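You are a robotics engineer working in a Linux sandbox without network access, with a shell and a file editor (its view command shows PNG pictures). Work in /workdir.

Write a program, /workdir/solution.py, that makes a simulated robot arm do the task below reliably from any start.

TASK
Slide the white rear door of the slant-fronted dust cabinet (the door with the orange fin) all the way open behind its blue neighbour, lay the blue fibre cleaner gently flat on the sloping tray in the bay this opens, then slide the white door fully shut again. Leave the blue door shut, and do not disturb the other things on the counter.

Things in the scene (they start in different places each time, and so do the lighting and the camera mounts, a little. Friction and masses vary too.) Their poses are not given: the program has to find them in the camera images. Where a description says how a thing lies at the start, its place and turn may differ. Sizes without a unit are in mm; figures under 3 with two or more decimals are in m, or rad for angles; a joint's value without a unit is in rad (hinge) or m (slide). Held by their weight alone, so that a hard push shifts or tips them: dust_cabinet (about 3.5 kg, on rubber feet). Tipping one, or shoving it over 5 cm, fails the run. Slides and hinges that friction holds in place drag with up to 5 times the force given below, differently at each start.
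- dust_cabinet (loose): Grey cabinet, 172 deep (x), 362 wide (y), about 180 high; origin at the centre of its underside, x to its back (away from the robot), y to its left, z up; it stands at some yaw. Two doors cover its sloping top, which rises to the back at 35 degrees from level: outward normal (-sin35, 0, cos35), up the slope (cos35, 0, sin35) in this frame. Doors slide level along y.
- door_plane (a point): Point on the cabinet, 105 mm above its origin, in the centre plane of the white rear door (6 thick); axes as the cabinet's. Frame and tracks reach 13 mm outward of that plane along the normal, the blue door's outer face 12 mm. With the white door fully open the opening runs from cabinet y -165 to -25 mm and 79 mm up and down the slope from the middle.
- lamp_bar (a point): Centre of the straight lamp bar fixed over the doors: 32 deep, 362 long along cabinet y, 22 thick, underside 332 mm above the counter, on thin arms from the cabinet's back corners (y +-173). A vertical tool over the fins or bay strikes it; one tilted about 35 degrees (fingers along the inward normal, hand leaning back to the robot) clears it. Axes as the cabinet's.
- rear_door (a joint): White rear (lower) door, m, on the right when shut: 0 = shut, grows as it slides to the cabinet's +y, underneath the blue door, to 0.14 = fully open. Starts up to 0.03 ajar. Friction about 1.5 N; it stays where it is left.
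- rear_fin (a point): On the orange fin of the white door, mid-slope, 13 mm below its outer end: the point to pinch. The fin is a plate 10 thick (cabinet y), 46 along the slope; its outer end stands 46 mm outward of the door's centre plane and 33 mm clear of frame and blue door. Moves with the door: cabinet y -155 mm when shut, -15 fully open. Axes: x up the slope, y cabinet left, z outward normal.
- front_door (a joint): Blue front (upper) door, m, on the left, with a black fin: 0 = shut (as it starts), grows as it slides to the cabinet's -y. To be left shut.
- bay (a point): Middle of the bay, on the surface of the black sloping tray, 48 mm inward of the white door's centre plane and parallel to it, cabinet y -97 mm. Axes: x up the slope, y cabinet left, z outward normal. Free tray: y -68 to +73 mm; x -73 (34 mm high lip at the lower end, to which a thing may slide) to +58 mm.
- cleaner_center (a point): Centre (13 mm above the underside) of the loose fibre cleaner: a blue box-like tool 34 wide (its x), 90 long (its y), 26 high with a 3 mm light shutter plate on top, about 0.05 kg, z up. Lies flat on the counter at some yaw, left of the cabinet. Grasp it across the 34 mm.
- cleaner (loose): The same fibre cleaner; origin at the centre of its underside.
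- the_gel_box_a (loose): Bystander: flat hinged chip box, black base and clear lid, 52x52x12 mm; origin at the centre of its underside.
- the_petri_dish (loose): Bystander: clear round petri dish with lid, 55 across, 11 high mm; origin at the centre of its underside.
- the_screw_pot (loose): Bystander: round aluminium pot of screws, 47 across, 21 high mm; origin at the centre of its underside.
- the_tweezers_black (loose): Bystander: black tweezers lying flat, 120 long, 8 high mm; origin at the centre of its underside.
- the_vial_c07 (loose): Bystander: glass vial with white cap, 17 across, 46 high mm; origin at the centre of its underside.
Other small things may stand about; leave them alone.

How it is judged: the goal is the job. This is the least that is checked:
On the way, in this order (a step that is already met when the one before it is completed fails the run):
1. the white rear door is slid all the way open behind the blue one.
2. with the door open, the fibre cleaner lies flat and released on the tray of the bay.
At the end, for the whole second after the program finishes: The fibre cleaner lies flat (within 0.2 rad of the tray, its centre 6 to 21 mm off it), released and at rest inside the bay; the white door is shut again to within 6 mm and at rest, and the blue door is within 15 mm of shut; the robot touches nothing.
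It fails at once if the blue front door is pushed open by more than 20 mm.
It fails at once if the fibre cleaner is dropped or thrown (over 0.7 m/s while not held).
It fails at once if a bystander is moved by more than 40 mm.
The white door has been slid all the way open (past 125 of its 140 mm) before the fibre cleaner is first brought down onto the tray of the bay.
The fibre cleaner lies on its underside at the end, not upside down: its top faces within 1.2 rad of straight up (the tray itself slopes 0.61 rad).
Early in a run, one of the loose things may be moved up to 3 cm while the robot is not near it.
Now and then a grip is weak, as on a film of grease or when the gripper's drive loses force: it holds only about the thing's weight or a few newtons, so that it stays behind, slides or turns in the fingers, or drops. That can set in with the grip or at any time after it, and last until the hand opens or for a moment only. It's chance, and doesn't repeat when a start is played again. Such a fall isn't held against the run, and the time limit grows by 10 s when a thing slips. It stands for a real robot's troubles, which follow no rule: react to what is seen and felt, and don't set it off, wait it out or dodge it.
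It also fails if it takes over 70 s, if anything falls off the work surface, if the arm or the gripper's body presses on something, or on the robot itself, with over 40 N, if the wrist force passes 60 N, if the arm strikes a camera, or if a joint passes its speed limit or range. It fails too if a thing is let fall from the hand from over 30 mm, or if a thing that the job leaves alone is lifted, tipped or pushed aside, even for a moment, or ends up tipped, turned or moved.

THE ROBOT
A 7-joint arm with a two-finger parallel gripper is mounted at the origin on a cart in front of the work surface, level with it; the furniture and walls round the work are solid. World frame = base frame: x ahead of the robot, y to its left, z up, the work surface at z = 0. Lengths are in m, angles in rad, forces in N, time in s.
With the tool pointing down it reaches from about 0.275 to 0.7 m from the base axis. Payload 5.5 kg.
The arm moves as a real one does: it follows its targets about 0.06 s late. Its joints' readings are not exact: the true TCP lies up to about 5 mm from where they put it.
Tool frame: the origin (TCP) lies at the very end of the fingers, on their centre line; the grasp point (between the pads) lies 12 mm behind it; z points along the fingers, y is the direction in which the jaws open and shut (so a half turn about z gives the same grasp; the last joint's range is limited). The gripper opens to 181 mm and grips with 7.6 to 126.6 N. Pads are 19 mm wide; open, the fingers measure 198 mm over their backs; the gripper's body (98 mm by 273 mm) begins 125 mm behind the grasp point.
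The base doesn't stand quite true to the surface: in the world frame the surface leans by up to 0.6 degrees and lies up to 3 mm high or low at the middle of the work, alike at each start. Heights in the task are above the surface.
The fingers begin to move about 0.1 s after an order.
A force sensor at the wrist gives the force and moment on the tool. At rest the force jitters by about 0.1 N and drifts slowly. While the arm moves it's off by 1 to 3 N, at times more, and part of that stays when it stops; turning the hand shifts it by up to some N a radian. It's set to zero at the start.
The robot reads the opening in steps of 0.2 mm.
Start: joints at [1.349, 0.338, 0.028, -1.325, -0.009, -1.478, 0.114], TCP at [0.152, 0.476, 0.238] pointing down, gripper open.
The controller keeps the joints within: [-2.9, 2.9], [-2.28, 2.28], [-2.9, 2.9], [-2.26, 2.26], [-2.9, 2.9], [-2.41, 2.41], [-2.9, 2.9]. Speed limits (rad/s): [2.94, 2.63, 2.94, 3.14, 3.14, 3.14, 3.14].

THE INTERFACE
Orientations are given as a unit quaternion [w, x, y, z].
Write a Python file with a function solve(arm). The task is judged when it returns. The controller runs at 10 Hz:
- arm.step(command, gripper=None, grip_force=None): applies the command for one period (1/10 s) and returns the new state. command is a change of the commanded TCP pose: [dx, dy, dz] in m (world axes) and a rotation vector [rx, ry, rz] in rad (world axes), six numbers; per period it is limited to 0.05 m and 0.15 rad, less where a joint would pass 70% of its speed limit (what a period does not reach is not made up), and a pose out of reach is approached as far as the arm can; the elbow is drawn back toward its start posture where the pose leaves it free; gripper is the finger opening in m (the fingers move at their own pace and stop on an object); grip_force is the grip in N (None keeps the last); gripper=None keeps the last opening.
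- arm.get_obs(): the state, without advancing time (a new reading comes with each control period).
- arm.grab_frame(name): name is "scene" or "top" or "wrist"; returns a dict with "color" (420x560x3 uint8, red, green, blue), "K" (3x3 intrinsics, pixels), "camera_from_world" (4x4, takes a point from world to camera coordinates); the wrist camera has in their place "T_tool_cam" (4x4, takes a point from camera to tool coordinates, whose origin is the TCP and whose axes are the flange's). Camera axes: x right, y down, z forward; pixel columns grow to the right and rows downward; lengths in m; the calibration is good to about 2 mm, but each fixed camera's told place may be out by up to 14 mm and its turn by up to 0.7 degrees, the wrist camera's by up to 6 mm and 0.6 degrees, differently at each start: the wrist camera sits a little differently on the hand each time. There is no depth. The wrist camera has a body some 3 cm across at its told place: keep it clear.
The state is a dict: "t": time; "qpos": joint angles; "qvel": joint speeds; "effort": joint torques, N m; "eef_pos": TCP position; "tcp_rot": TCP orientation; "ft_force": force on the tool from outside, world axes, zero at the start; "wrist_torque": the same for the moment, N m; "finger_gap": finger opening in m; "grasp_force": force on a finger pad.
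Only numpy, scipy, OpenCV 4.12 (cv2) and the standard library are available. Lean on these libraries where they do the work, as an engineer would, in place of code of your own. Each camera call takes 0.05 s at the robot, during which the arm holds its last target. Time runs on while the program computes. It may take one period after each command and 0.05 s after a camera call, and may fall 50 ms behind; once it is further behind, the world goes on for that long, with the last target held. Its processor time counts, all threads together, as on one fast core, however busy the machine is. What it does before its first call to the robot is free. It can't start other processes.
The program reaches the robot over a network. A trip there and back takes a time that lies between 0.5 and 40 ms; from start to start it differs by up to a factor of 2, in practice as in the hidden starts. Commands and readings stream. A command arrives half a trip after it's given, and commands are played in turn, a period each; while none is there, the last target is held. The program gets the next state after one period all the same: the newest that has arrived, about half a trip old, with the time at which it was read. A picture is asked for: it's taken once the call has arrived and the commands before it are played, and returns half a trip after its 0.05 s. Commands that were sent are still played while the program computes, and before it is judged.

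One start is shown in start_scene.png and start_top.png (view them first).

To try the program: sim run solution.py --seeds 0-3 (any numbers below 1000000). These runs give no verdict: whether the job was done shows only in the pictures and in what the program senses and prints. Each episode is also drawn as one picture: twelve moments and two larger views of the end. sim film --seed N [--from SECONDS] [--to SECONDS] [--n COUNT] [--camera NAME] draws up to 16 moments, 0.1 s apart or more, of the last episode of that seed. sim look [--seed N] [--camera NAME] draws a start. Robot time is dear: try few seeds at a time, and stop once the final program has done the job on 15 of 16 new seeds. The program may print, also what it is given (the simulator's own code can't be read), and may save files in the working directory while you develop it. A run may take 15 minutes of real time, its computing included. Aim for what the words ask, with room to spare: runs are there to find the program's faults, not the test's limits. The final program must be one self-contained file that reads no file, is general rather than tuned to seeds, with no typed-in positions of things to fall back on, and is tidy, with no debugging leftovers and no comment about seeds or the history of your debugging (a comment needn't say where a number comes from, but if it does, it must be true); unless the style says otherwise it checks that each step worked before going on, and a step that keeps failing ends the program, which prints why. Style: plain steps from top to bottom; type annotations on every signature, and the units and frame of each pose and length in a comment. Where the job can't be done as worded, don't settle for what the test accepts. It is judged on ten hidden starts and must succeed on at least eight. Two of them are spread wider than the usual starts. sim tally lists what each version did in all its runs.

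```bash
cd /workdir; ls -la; sim --help; nproc; python3 -V
```

View /workdir/start_scene.png

View /workdir/start_top.png

```text
total 656
drwxr-xr-x  3 agent agent   4096 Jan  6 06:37 .
drwxr-xr-x 23 root  root    4096 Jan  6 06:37 ..
drwxr-xr-x  2 agent agent   4096 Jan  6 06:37 pics
-rw-r--r--  1 agent agent 403548 Jan  1  1970 start_scene.png
-rw-r--r--  1 agent agent 250820 Jan  1  1970 start_top.png
usage: sim [-h] {run,look,film,tally} ...

positional arguments:
  {run,look,film,tally}

options:
  -h, --help            show this help message and exit
4
Python 3.13.15
```

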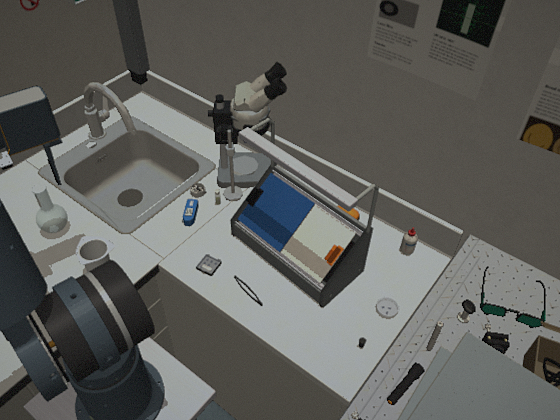

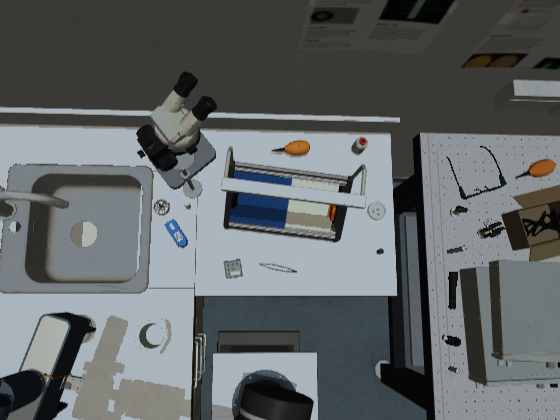

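```bash
cd /workdir; sim run -h; sim look -h; sim film -h; sim tally; ls pics; python3 -c "import cv2,scipy,numpy;print(cv2.__version__,scipy.__version__,numpy.__version__)"; python3 -c "import matplotlib"; sim look --seed 1; sim look --seed 1 --camera wrist
```

```text
usage: sim run [-h] [--seeds SEEDS] [--film] program

positional arguments:
  program

options:
  -h, --help     show this help message and exit
  --seeds SEEDS
  --film
usage: sim look [-h] [--seed SEED] [--camera CAMERA]

options:
  -h, --help       show this help message and exit
  --seed SEED
  --camera CAMERA
usage: sim film [-h] [--seed SEED] [--from START] [--to STOP] [--n N]
                [--camera CAMERA]

options:
  -h, --help       show this help message and exit
  --seed SEED
  --from START
  --to STOP
  --n N
  --camera CAMERA
no runs yet
4.12.0 1.16.1 2.3.5
picture: /workdir/pics/look_1.png
picture: /workdir/pics/look_2.png
Traceback (most recent call last):
  File "<string>", line 1, in <module>
    import matplotlib
ModuleNotFoundError: No module named 'matplotlib'
```

View /workdir/pics/look_1.png

View /workdir/pics/look_2.png

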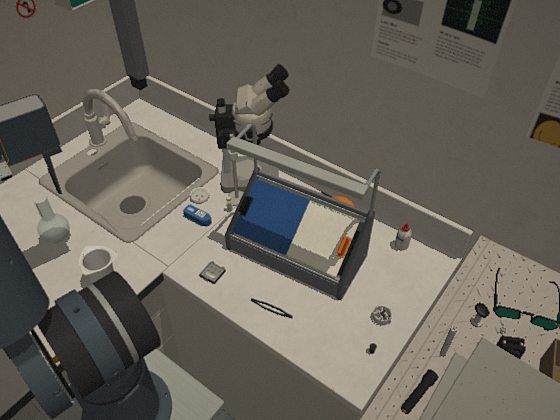

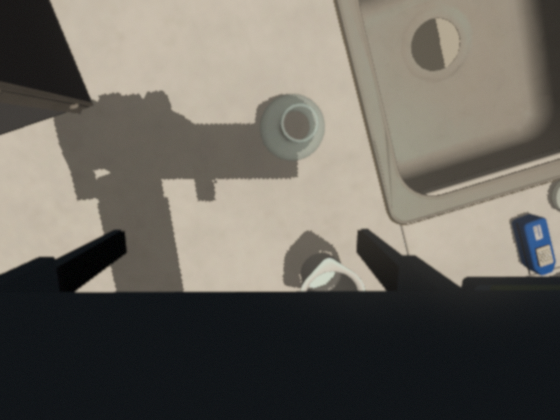

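```bash
cd /workdir; mkdir -p dev data; cat > dev/cap.py <<'E'
import pickle, numpy as np, time, os
def solve(arm):
    o=arm.get_obs()
    d={'obs':o}
    for n in ('scene','top','wrist'):
        d[n]=arm.grab_frame(n)
    k=len([f for f in os.listdir('/workdir/data') if f.startswith('s')])
    pickle.dump(d,open(f'/workdir/data/s{k}_{int(d["top"]["color"].sum())}.pkl','wb'))
    np.set_printoptions(precision=4,suppress=True)
    print(k,int(d["top"]["color"].sum()))
    if k==0:
      print(o)
      for n in ('scene','top','wrist'):
        print(n,{a:b for a,b in d[n].items() if a!='color'})
E
time sim run dev/cap.py --seeds 0-7; ls data
```

```text
seed 0: ran (1.49 s)
  peaks (forces smoothed over 0.04 s; joint_speed as a share of its limit): {'wrist_N': 0.04, 'joint_speed': 0.0}
  printed:
    3 77325273
seed 1: ran (1.5 s)
  peaks (forces smoothed over 0.04 s; joint_speed as a share of its limit): {'wrist_N': 0.04, 'joint_speed': 0.0}
  printed:
    0 74129979
    {'t': 0.0, 'qpos': array([ 1.3488,  0.3387,  0.0281, -1.3255, -0.0092, -1.4785,  0.1141]), 'qvel': array([-0.0013, -0.0001,  0.0017,  0.0014,  0.0012,  0.0012,  0.0006]), 'effort': array([  0.0872, -55.7011,  -3.3791,  34.5051,  -1.726 ,  -0.0506,
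             0.0067]), 'eef_pos': array([0.1518, 0.4761, 0.238 ]), 'tcp_rot': array([ 0.0003,  0.8074,  0.59  , -0.0004]), 'ft_force': array([0., 0., 0.]), 'wrist_torque': array([ 0.0059, -0.0136,  0.004 ]), 'grasp_force': 0.0, 'finger_gap': 0.180804}
    scene {'K': array([[533.724 ,   0.    , 279.2337],
           [  0.    , 533.724 , 205.7878],
           [  0.    ,   0.    ,   1.    ]]), 'camera_from_world': array([[ 0.606 , -0.7955, -0.0086, -0.3443],
           [-0.5736, -0.4295, -0.6975,  0.4659],
           [ 0.5512,  0.4276, -0.7165,  1.1966],
           [ 0.    ,  0.    ,  0.    ,  1.    ]])}
    top {'K': array([[475.4538,   0.    , 277.4927],
           [  0.    , 475.4538, 213.1567],
           [  0.    ,   0.    ,   1.    ]]), 'camera_from_world': array([[-0.0187, -0.9973,  0.0711, -0.0151],
           [-0.9902,  0.0086, -0.1396,  0.5369],
           [ 0.1386, -0.073 , -0.9877,  1.4375],
           [ 0.    ,  0.    ,  0.    ,  1.    ]])}
    wrist {'K': array([[322.1499,   0.    , 272.7128],
           [  0.    , 322.1499, 208.8407],
           [  0.    ,   0.    ,   1.    ]]), 'T_tool_cam': array([[-0.0004, -0.9794, -0.2019,  0.0731],
           [ 1.    , -0.0003, -0.0006,  0.0196],
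           [ 0.0005, -0.2019,  0.9794, -0.2435],
           [ 0.    ,  0.    ,  0.    ,  1.    ]])}
seed 2: ran (1.5 s)
  peaks (forces smoothed over 0.04 s; joint_speed as a share of its limit): {'wrist_N': 0.04, 'joint_speed': 0.0}
  printed:
    1 78957085
seed 3: ran (1.49 s)
  peaks (forces smoothed over 0.04 s; joint_speed as a share of its limit): {'wrist_N': 0.04, 'joint_speed': 0.0}
  printed:
    2 75985333
seed 4: ran (1.5 s)
  peaks (forces smoothed over 0.04 s; joint_speed as a share of its limit): {'wrist_N': 0.04, 'joint_speed': 0.0}
  printed:
    4 80906840
seed 5: ran (1.5 s)
  peaks (forces smoothed over 0.04 s; joint_speed as a share of its limit): {'wrist_N': 0.04, 'joint_speed': 0.0}
  printed:
    5 77708066
seed 6: ran (1.5 s)
  peaks (forces smoothed over 0.04 s; joint_speed as a share of its limit): {'wrist_N': 0.04, 'joint_speed': 0.0}
  printed:
    6 69473605
seed 7: ran (1.49 s)
  peaks (forces smoothed over 0.04 s; joint_speed as a share of its limit): {'wrist_N': 0.04, 'joint_speed': 0.0}
  printed:
    7 67315068
8 run
s0_74129979.pkl
s1_78957085.pkl
s2_75985333.pkl
s3_77325273.pkl
s4_80906840.pkl
s5_77708066.pkl
s6_69473605.pkl
s7_67315068.pkl

real	0m10.135s
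user	0m0.034s
sys	0m0.004s
```

```bash
cd /workdir; cat > dev/m.py <<'E'
import pickle,glob,cv2,numpy as np
np.set_printoptions(precision=4,suppress=True)
T=[];S=[]
for f in sorted(glob.glob('data/s*.pkl')):
    d=pickle.load(open(f,'rb'))
    T.append(cv2.resize(d['top']['color'][110:310,130:420,::-1],None,fx=2,fy=2,interpolation=cv2.INTER_CUBIC))
    S.append(cv2.resize(d['scene']['color'][120:320,150:440,::-1],None,fx=2,fy=2,interpolation=cv2.INTER_CUBIC))
    print(np.linalg.inv(d['top']['camera_from_world'])[:3,3],np.linalg.inv(d['scene']['camera_from_world'])[:3,3],d['wrist']['T_tool_cam'][:3,3],d['wrist']['K'][0],d['obs']['eef_pos'])
for n,L in(('T',T),('S',S)):
    L.append(L[0]*0)
    cv2.imwrite(f'pics/{n}.png',np.vstack([np.hstack(L[i:i+3]) for i in (0,3,6)]))
E
python3 dev/m.py
```

View /workdir/pics/T.png

View /workdir/pics/S.png

```text
[0.3321 0.0852 1.4958] [-0.1836 -0.5854  1.1794] [ 0.0731  0.0196 -0.2435] [322.1499   0.     272.7128] [0.1518 0.4761 0.238 ]
[0.3254 0.0736 1.5335] [-0.2105 -0.6     1.1849] [ 0.0731  0.0196 -0.2435] [322.1499   0.     272.7128] [0.1518 0.4761 0.238 ]
[0.3397 0.0737 1.5268] [-0.1983 -0.5866  1.1898] [ 0.0731  0.0196 -0.2435] [322.1499   0.     272.7128] [0.1518 0.4761 0.238 ]
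[0.3422 0.0928 1.5067] [-0.2033 -0.6062  1.1842] [ 0.0731  0.0196 -0.2435] [322.1499   0.     272.7128] [0.1518 0.4761 0.2381]
[0.336  0.0823 1.4889] [-0.1927 -0.5783  1.2082] [ 0.0731  0.0196 -0.2435] [322.1499   0.     272.7128] [0.1518 0.4761 0.238 ]
[0.3128 0.0808 1.5212] [-0.1925 -0.5734  1.1823] [ 0.0731  0.0196 -0.2435] [322.1499   0.     272.7128] [0.1518 0.4761 0.238 ]
[0.3171 0.0641 1.5277] [-0.1837 -0.5717  1.2086] [ 0.0731  0.0196 -0.2435] [322.1499   0.     272.7128] [0.1518 0.4761 0.2381]
[0.3314 0.0899 1.4946] [-0.2193 -0.5928  1.1762] [ 0.0731  0.0196 -0.2435] [322.1499   0.     272.7128] [0.1518 0.4761 0.238 ]
```

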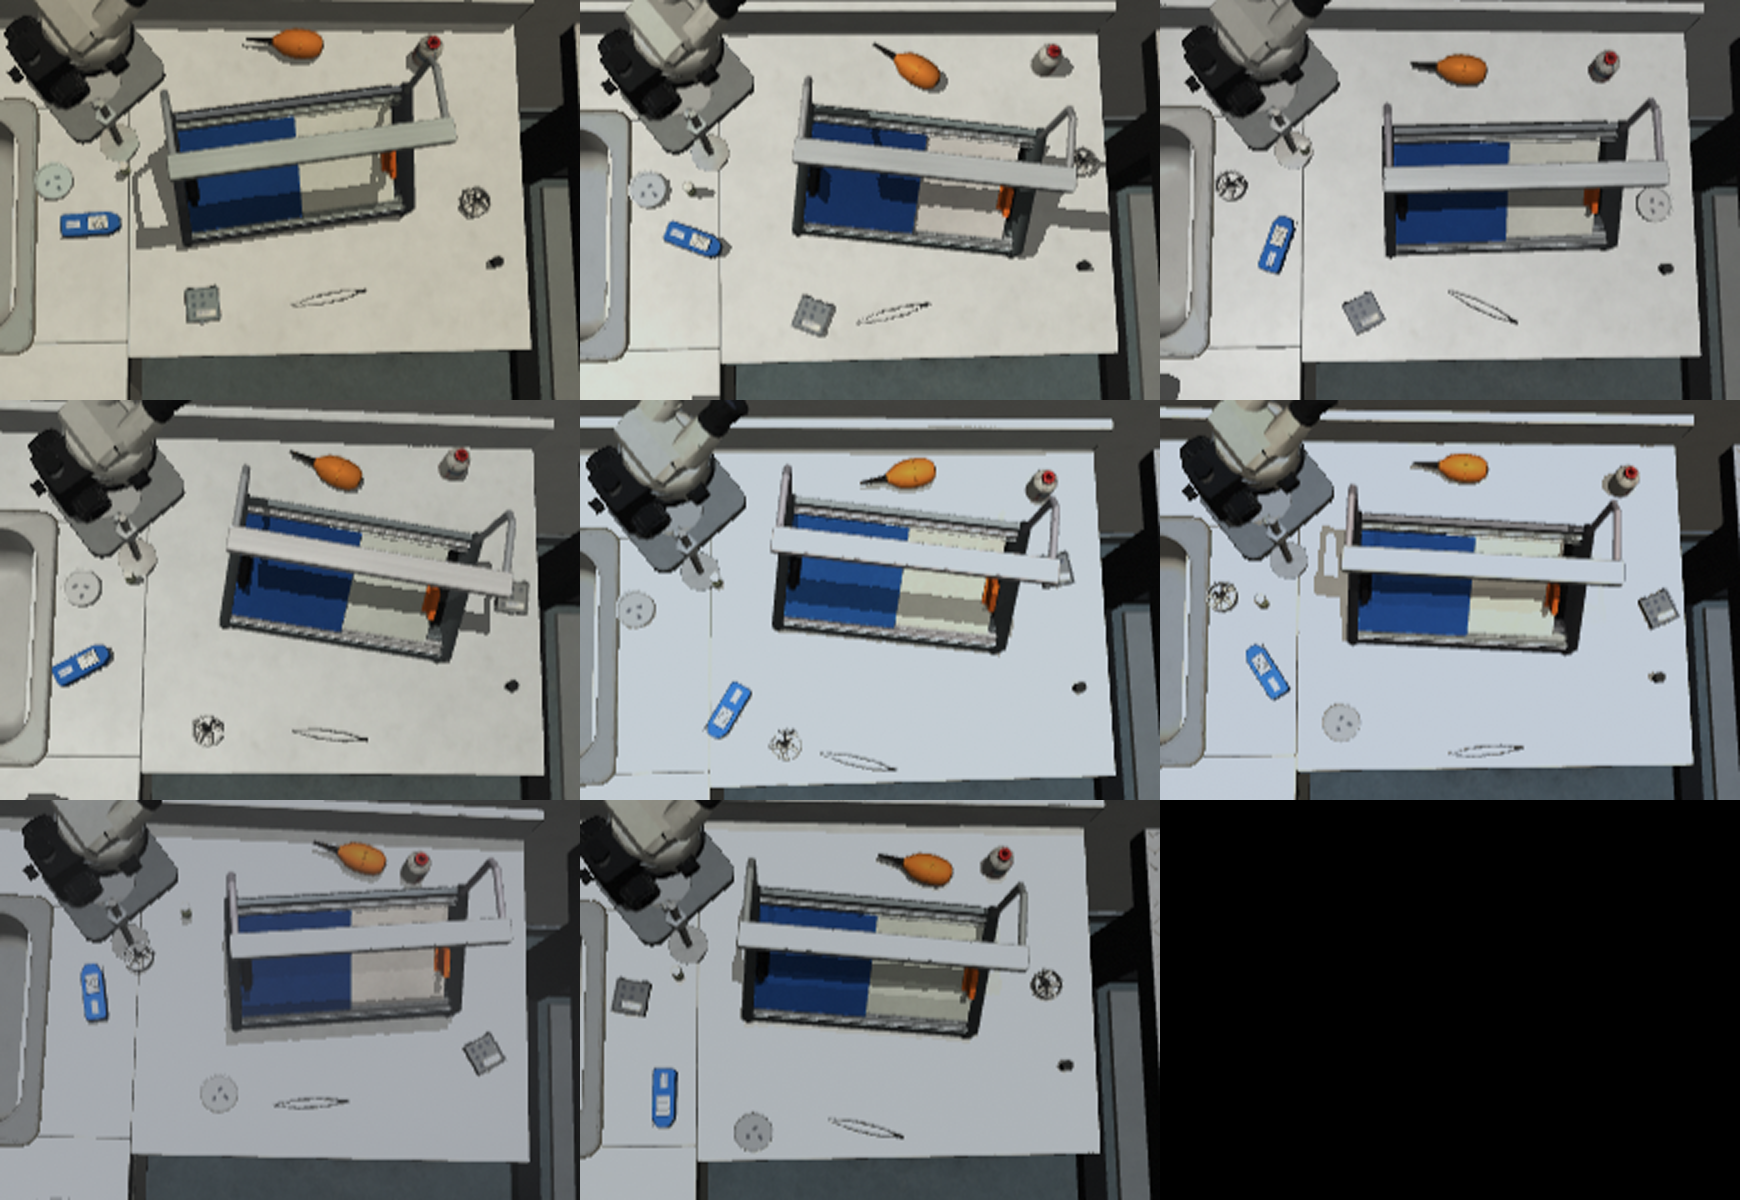

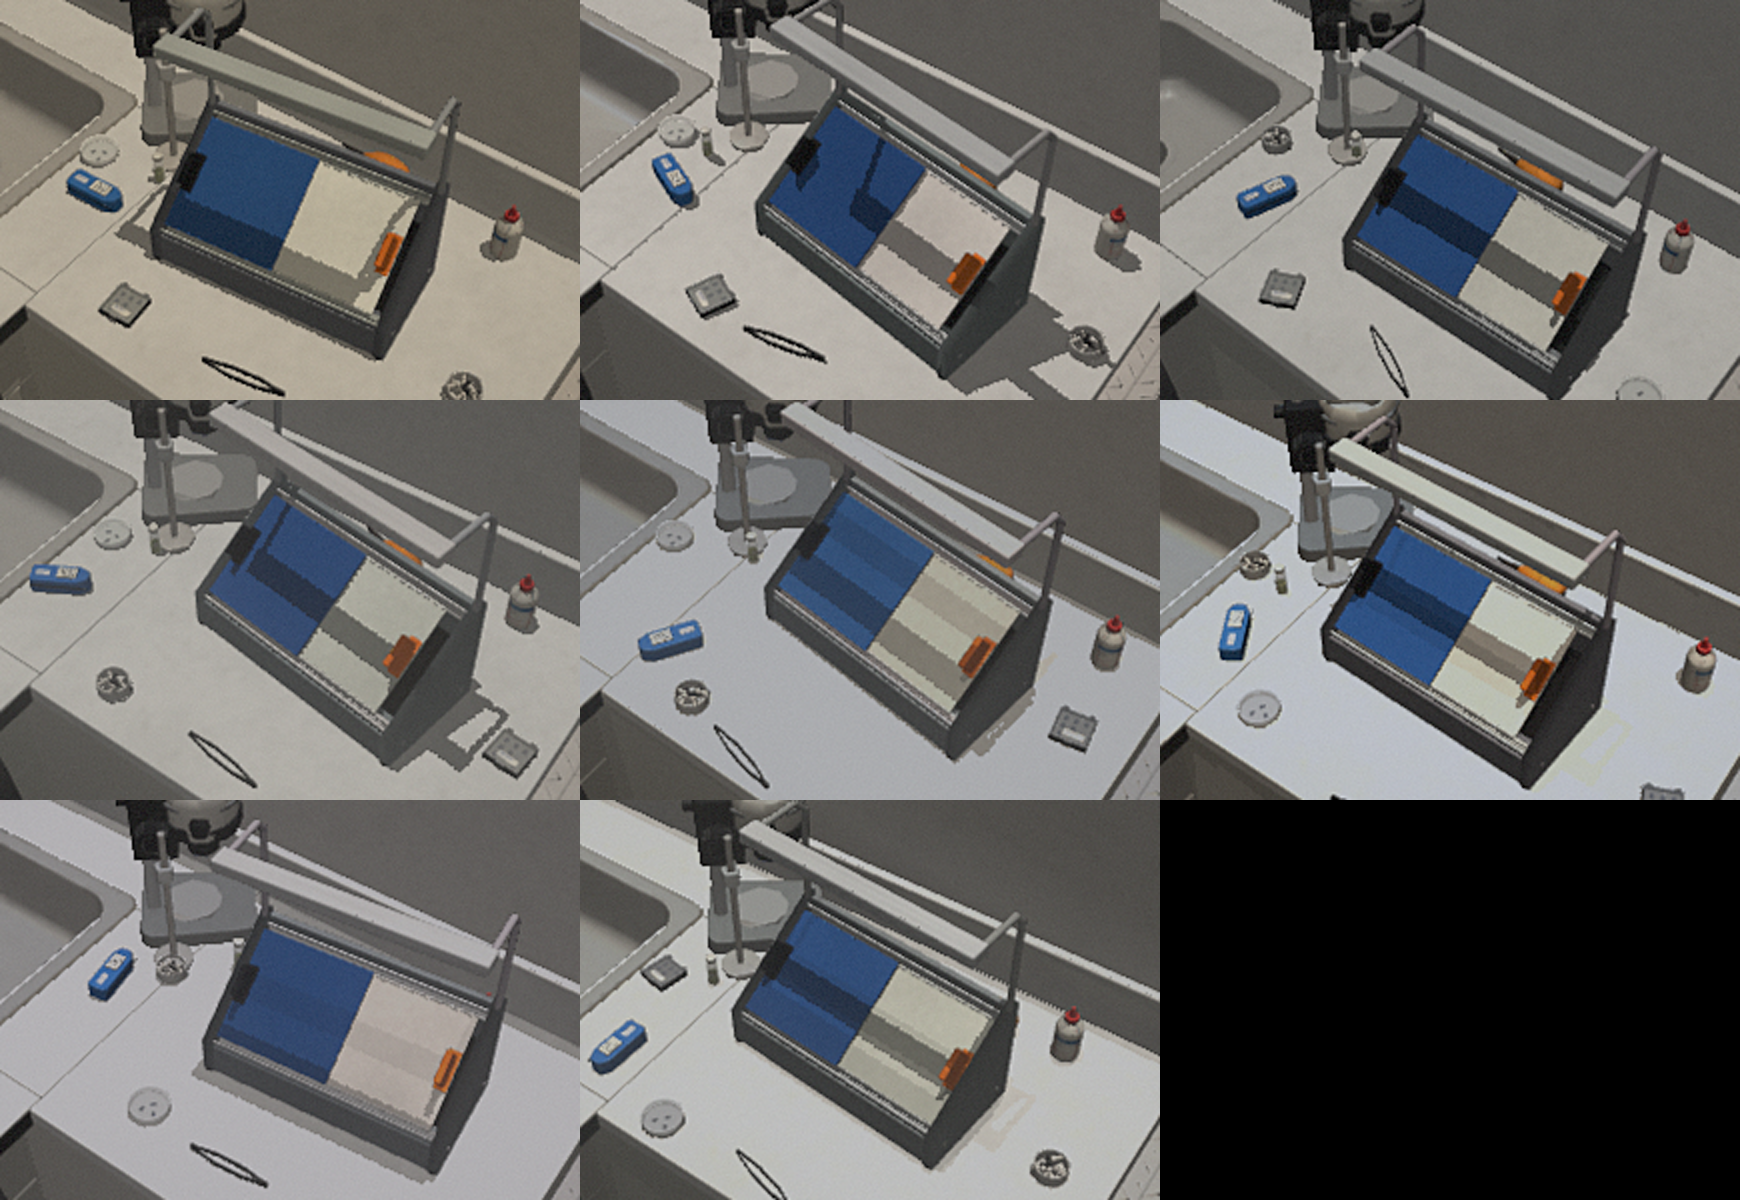

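```bash
cd /workdir; cat > dev/m2.py <<'E'
import pickle,glob,cv2,numpy as np
np.set_printoptions(precision=4,suppress=True)
L=[]
fs=sorted(glob.glob('data/s*.pkl'))
for f in fs:
    d=pickle.load(open(f,'rb'))
    im=d['wrist']['color'][...,::-1]
    im=(255*(im/255.)**0.6).astype(np.uint8)
    L.append(cv2.resize(np.hstack([im[215:300,40:150],im[215:300,335:445]]),None,fx=4,fy=4,interpolation=cv2.INTER_NEAREST))
cv2.imwrite('pics/W.png',np.vstack([np.hstack(L[i:i+2]) for i in (0,2,4,6)]))
d=pickle.load(open(fs[2],'rb'))
a=cv2.resize(d['top']['color'][60:310,60:400,::-1],None,fx=4,fy=4,interpolation=cv2.INTER_CUBIC)
b=cv2.resize(d['scene']['color'][50:320,100:440,::-1],None,fx=4,fy=4,interpolation=cv2.INTER_CUBIC)
cv2.imwrite('pics/A.png',a);cv2.imwrite('pics/B.png',b)
E
python3 dev/m2.py
```

View /workdir/pics/W.png

View /workdir/pics/A.png

View /workdir/pics/B.png

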